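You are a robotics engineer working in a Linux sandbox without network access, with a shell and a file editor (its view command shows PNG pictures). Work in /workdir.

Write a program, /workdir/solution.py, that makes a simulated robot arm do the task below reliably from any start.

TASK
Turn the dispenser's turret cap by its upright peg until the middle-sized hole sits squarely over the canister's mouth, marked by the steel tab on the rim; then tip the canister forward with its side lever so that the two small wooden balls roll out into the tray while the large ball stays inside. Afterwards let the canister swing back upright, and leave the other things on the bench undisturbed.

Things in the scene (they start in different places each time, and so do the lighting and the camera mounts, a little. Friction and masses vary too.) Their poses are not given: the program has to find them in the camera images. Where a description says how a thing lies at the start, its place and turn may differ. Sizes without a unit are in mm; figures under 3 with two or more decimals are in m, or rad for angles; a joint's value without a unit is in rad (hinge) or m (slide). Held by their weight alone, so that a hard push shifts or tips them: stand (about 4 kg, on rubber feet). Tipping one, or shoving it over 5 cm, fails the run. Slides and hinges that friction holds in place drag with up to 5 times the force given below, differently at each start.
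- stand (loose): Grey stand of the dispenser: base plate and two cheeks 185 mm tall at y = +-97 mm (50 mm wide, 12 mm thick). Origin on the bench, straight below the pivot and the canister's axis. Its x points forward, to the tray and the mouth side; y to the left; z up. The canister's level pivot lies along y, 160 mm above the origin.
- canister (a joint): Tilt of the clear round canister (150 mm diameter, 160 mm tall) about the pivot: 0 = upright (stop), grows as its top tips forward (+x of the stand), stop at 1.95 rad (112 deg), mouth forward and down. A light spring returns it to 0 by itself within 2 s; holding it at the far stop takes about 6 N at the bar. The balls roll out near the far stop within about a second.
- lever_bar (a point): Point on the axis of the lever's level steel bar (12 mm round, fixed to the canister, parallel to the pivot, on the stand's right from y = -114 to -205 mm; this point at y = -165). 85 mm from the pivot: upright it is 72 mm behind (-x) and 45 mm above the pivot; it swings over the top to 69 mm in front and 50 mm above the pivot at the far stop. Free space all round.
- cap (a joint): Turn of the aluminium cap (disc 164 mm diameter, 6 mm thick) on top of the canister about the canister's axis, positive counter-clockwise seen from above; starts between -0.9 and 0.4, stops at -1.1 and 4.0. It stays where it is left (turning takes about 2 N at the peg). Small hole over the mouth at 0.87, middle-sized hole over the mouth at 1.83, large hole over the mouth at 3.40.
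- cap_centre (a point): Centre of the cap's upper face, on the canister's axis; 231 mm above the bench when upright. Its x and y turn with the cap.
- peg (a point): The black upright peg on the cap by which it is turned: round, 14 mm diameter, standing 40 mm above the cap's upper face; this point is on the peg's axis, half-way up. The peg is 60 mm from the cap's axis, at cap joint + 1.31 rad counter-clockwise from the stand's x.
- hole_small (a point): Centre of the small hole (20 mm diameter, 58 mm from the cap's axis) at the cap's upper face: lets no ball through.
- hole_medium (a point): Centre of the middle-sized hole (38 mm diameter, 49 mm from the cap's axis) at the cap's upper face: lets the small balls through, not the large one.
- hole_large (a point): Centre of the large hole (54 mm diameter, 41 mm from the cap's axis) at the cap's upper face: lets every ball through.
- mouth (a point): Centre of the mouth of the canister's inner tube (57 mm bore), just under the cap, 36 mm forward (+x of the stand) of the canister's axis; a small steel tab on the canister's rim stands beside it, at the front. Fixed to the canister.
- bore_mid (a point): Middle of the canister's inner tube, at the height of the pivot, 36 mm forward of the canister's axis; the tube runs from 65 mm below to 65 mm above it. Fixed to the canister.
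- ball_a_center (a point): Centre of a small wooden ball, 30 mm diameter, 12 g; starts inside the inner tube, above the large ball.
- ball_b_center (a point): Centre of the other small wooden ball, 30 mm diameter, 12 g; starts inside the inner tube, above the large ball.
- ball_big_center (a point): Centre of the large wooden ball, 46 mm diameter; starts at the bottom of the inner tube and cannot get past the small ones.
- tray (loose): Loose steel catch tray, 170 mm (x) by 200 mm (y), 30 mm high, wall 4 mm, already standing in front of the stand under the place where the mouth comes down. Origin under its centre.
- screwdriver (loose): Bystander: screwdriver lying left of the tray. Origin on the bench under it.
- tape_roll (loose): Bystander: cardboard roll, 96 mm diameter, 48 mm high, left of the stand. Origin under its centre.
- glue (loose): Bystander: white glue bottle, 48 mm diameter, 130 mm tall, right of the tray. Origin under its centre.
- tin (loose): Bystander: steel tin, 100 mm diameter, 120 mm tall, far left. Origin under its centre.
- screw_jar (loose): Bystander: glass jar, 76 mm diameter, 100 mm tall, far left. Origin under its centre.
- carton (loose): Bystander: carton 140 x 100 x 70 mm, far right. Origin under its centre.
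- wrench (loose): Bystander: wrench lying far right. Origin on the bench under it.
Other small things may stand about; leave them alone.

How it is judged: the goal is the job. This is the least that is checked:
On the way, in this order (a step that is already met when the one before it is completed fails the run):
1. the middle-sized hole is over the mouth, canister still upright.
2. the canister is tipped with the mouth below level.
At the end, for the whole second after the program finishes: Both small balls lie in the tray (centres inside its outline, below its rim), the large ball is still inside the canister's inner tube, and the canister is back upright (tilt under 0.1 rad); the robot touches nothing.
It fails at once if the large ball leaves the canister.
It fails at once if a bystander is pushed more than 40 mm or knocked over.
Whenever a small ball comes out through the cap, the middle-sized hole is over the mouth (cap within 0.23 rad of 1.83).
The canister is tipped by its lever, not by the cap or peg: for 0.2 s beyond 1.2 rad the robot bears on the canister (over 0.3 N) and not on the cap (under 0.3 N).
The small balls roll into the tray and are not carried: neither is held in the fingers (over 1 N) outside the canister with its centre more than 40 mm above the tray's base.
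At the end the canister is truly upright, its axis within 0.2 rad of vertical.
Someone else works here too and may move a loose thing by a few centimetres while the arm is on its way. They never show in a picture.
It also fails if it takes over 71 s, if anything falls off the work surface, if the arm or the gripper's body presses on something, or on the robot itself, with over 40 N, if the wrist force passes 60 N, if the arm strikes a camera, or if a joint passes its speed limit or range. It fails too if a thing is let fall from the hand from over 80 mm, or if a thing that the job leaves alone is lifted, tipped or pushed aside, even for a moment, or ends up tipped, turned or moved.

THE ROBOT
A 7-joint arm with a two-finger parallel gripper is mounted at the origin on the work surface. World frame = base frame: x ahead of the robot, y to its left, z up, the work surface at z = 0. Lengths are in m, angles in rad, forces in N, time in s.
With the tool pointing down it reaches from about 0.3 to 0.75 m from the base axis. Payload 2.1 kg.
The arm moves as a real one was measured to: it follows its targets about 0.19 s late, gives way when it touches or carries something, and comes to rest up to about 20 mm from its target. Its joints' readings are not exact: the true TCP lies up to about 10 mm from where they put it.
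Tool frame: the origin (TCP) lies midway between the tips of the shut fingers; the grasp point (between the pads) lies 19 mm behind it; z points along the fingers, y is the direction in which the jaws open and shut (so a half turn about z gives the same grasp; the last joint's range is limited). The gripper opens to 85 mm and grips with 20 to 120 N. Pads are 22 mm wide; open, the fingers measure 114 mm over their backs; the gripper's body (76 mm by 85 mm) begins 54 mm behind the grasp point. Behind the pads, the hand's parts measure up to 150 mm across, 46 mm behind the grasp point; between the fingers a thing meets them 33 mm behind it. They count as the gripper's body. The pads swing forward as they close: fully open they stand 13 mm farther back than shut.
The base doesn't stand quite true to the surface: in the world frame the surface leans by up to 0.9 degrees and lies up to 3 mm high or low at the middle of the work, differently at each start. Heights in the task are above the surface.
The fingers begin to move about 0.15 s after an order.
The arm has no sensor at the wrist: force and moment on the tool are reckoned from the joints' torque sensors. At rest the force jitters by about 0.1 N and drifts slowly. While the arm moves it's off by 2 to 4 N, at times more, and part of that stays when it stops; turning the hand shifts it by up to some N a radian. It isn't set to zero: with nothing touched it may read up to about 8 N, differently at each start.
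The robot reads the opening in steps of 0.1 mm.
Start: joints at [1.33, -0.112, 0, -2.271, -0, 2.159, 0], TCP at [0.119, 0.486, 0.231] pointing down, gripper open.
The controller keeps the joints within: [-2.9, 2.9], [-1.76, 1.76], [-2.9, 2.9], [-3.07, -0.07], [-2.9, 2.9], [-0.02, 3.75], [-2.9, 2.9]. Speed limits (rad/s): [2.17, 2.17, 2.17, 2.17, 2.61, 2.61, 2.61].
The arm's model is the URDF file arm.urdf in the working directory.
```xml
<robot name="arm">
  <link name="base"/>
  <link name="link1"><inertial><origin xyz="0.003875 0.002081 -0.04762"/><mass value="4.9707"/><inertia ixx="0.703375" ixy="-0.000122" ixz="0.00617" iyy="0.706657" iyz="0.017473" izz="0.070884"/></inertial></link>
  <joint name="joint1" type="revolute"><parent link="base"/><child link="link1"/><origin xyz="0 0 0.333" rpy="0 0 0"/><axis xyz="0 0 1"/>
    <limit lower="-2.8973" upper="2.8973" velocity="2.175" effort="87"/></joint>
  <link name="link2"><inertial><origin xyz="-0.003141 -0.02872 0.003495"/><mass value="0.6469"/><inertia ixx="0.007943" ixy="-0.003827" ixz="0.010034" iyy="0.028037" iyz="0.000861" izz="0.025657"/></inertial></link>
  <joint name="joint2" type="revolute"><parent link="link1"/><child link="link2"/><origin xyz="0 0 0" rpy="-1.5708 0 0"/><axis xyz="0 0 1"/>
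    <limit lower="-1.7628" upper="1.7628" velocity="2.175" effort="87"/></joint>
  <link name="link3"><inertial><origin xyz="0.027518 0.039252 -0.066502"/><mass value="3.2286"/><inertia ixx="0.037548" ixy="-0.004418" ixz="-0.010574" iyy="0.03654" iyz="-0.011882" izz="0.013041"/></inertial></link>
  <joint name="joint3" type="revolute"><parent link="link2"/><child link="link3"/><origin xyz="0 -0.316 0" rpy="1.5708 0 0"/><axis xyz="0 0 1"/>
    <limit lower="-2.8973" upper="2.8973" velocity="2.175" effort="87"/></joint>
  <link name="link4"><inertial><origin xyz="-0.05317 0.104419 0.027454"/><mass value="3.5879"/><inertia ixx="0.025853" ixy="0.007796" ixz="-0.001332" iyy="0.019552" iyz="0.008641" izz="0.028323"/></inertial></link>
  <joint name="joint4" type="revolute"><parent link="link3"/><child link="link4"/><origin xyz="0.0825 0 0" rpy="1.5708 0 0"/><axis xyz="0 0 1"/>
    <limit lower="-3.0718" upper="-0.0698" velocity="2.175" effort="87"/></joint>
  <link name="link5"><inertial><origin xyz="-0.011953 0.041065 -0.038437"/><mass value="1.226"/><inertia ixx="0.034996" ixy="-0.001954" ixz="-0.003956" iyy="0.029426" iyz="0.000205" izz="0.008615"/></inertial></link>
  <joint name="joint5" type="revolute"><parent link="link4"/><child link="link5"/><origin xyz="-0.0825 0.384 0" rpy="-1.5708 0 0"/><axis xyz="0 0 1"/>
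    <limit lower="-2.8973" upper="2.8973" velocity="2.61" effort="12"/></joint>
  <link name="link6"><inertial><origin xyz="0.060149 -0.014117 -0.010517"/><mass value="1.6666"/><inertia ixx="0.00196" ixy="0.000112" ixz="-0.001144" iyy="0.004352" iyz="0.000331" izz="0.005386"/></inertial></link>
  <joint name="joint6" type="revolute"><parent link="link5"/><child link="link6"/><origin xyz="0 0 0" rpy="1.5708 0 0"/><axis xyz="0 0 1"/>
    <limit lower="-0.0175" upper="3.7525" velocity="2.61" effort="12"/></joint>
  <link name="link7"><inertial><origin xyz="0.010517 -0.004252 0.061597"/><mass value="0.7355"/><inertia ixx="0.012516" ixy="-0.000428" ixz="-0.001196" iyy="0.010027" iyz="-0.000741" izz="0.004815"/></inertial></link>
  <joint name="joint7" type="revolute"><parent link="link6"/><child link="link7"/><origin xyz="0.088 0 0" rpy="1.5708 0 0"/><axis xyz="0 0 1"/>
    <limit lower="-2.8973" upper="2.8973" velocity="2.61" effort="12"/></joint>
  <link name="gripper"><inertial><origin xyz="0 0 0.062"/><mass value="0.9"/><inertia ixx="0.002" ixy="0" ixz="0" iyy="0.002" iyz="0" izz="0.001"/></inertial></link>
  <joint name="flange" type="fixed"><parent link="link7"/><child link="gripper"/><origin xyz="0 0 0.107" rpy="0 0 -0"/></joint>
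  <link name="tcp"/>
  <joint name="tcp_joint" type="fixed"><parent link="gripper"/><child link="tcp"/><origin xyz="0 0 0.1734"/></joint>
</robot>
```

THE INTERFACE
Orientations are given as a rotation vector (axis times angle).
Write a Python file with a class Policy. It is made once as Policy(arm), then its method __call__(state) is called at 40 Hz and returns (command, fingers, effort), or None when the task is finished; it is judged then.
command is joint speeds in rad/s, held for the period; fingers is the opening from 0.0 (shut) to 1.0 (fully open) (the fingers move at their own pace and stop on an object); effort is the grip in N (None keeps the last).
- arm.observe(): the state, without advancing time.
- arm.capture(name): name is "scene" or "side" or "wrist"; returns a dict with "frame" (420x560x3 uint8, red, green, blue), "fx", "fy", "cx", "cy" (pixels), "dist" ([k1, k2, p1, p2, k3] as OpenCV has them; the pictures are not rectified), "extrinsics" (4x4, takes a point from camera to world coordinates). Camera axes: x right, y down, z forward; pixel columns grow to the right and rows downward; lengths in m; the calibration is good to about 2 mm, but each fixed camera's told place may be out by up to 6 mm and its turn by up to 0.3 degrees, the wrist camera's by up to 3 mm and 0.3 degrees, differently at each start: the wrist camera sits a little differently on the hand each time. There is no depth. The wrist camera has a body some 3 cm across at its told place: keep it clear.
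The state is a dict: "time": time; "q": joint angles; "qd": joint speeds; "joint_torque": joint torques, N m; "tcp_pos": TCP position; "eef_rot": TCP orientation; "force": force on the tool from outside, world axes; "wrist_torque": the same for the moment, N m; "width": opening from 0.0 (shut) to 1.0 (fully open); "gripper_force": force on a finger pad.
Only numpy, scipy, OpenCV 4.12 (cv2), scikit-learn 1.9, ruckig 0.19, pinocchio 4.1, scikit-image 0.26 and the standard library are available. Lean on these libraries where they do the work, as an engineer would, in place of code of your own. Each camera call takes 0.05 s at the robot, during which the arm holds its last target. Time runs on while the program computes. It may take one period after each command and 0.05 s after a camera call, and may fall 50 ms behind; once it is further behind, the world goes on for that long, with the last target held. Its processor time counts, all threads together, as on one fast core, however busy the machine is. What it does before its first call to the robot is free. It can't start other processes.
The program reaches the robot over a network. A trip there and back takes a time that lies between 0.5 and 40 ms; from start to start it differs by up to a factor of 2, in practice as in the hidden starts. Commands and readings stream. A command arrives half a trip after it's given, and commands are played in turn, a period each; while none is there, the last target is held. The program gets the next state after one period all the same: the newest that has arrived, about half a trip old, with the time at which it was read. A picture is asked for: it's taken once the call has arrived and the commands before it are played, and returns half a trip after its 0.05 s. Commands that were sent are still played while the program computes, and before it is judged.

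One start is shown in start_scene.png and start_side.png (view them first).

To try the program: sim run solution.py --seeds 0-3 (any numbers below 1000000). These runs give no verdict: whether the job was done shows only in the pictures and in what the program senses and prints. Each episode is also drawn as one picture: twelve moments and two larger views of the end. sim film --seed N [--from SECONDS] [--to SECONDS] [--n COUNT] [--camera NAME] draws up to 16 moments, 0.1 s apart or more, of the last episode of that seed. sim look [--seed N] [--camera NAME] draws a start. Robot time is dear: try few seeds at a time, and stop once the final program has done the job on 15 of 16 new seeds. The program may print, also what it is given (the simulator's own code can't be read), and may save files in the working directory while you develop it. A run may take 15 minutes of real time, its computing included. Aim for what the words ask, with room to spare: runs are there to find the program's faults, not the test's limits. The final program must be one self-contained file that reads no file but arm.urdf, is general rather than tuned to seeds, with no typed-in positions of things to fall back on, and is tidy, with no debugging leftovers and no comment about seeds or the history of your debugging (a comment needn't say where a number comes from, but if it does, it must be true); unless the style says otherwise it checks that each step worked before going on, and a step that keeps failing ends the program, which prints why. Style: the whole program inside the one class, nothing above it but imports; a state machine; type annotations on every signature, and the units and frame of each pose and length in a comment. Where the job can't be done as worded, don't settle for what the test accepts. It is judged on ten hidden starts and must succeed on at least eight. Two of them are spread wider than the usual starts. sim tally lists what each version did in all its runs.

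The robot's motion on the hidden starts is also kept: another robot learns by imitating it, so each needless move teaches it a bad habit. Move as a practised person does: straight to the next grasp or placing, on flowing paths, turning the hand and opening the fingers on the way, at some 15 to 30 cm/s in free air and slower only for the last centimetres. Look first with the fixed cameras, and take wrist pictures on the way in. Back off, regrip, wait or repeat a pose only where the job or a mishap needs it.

View /workdir/start_scene.png

View /workdir/start_side.png

```bash
cd /workdir; ls -la; sim --help; sim run --help; sim look --help; sim film --help; nproc; python -V
```

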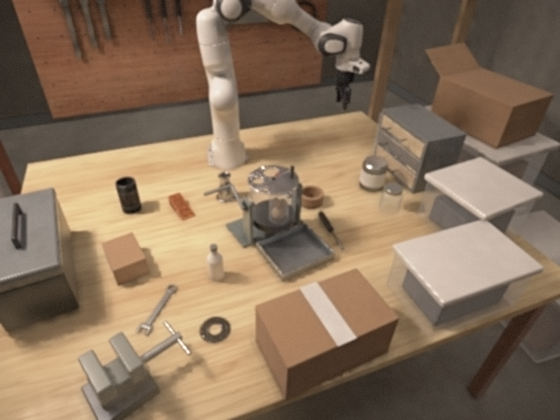

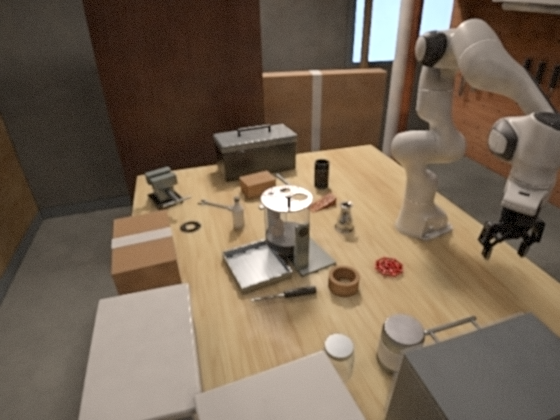

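```text
total 640
drwxr-xr-x  3 agent agent   4096 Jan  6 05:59 .
drwxr-xr-x 23 root  root    4096 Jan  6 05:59 ..
-rw-r--r--  1 agent agent   3563 Jan  1  1970 arm.urdf
drwxr-xr-x  2 agent agent   4096 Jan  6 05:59 pics
-rw-r--r--  1 agent agent 309354 Jan  1  1970 start_scene.png
-rw-r--r--  1 agent agent 327490 Jan  1  1970 start_side.png
usage: sim [-h] {run,look,film,tally} ...

positional arguments:
  {run,look,film,tally}

options:
  -h, --help            show this help message and exit
usage: sim run [-h] [--seeds SEEDS] [--film] program

positional arguments:
  program

options:
  -h, --help     show this help message and exit
  --seeds SEEDS
  --film
usage: sim look [-h] [--seed SEED] [--camera CAMERA]

options:
  -h, --help       show this help message and exit
  --seed SEED
  --camera CAMERA
usage: sim film [-h] [--seed SEED] [--from START] [--to STOP] [--n N]
                [--camera CAMERA]

options:
  -h, --help       show this help message and exit
  --seed SEED
  --from START
  --to STOP
  --n N
  --camera CAMERA
4
Python 3.13.15
```

```bash
cd /workdir; ls pics; time sim look --seed 1; sim look --seed 1 --camera wrist; sim look --seed 2 --camera scene; ls -la pics; sim tally; cat arm.urdf | head -5; python -c "import matplotlib; print(matplotlib.__version__)"; pip list 2>/dev/null
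```

```text
picture: /workdir/pics/look_1.png
picture: /workdir/pics/look_2.png
picture: /workdir/pics/look_3.png
total 908
drwxr-xr-x 2 agent agent   4096 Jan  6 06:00 .
drwxr-xr-x 3 agent agent   4096 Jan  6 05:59 ..
-rw-r--r-- 1 agent agent 315546 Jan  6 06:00 look_1.png
-rw-r--r-- 1 agent agent 285419 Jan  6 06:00 look_2.png
-rw-r--r-- 1 agent agent 314161 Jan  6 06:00 look_3.png
no runs yet
<robot name="arm">
  <link name="base"/>
  <link name="link1"><inertial><origin xyz="0.003875 0.002081 -0.04762"/><mass value="4.9707"/><inertia ixx="0.703375" ixy="-0.000122" ixz="0.00617" iyy="0.706657" iyz="0.017473" izz="0.070884"/></inertial></link>
  <joint name="joint1" type="revolute"><parent link="base"/><child link="link1"/><origin xyz="0 0 0.333" rpy="0 0 0"/><axis xyz="0 0 1"/>
    <limit lower="-2.8973" upper="2.8973" velocity="2.175" effort="87"/></joint>

real	0m8.274s
user	0m0.037s
sys	0m0.007s
Traceback (most recent call last):
  File "<string>", line 1, in <module>
    import matplotlib; print(matplotlib.__version__)
    ^^^^^^^^^^^^^^^^^
ModuleNotFoundError: No module named 'matplotlib'
```

View /workdir/pics/look_1.png

View /workdir/pics/look_2.png

View /workdir/pics/look_3.png

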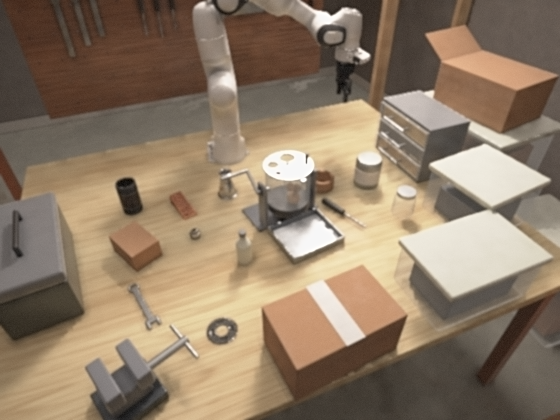

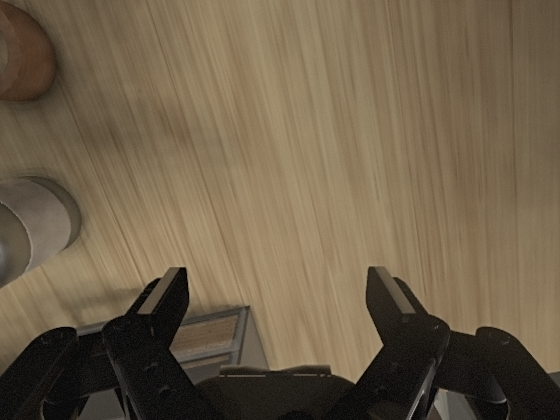

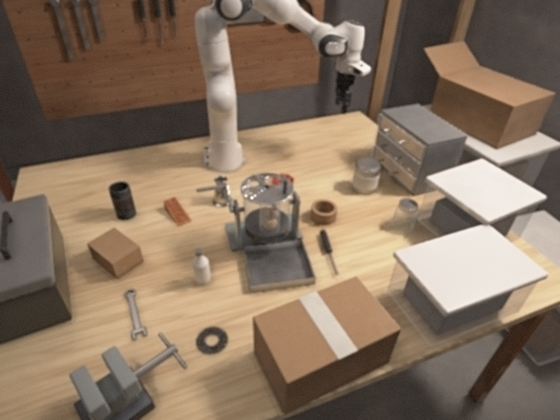

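```bash
cd /workdir; mkdir -p data; cat > probe0.py <<'E'
import numpy as np, pickle, time
class Policy:
    def __init__(s, arm):
        s.arm=arm
    def __call__(s, st):
        d={n:s.arm.capture(n) for n in ("scene","side","wrist")}
        d['st']=st
        np.set_printoptions(precision=4,suppress=True)
        for n in ("scene","side","wrist"):
            print(n,{k:v for k,v in d[n].items() if k!='frame'})
        print(st)
        pickle.dump(d,open(f"data/p0_{time.time():.3f}.pkl","wb"))
        return None
E
time sim run probe0.py --seeds 0; ls data pics
```

```text
seed 0: ran (1.45 s)
  peaks (forces smoothed over 0.04 s; joint_speed as a share of its limit): {'wrist_N': 0.03, 'joint_speed': 0.0}
  printed:
    scene {'fx': 389.16084391355673, 'fy': 389.16084391355673, 'cx': 273.00035330738166, 'cy': 201.79313419627036, 'dist': array([-0.0204,  0.    ,  0.    ,  0.    ,  0.    ]), 'extrinsics': array([[ 0.359 ,  0.5706, -0.7386,  1.4636],
           [ 0.9332, -0.2077,  0.2932, -0.3733],
           [ 0.0139, -0.7945, -0.6071,  0.9319],
           [ 0.    ,  0.    ,  0.    ,  1.    ]])}
    side {'fx': 355.63576741672273, 'fy': 355.63576741672273, 'cx': 277.4347741129723, 'cy': 211.14609733273804, 'dist': array([-0.0809,  0.    ,  0.    ,  0.    ,  0.    ]), 'extrinsics': array([[-0.9637,  0.1446, -0.2244,  0.7945],
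           [ 0.267 ,  0.52  , -0.8114,  0.9384],
           [-0.0007, -0.8418, -0.5397,  0.7862],
           [ 0.    ,  0.    ,  0.    ,  1.    ]])}
    wrist {'fx': 305.46902434926454, 'fy': 305.46902434926454, 'cx': 280.0197511147438, 'cy': 207.61438911094308, 'dist': array([0.0067, 0.    , 0.    , 0.    , 0.    ]), 'extrinsics': array([[-0.9712,  0.2274,  0.0713,  0.1009],
           [ 0.2383,  0.9271,  0.2894,  0.4109],
           [-0.0002,  0.2981, -0.9545,  0.3719],
           [ 0.    ,  0.    ,  0.    ,  1.    ]])}
    {'time': 0.0, 'q': array([ 1.33  , -0.1049,  0.    , -2.27  , -0.    ,  2.1591,  0.    ]), 'qd': array([-0.0008, -0.0005, -0.0006, -0.0001,  0.0006,  0.001 ,  0.    ]), 'joint_torque': array([  1.0113, -29.5807,   0.8424,  23.615 ,   0.9896,   2.0444,
            -0.2622]), 'tcp_pos': array([0.1191, 0.4852, 0.2283]), 'eef_rot': array([ 2.4693,  1.9363, -0.0073]), 'force': array([ 2.5781,  3.1216, -5.1116]), 'wrist_torque': array([ 0.4263, -0.669 , -0.1949]), 'gripper_force': 0.0, 'width': 1.0004683840749415}
1 run
data:
p0_1799215255.511.pkl

pics:
look_1.png
look_2.png
look_3.png

real	0m11.529s
user	0m0.031s
sys	0m0.018s
```

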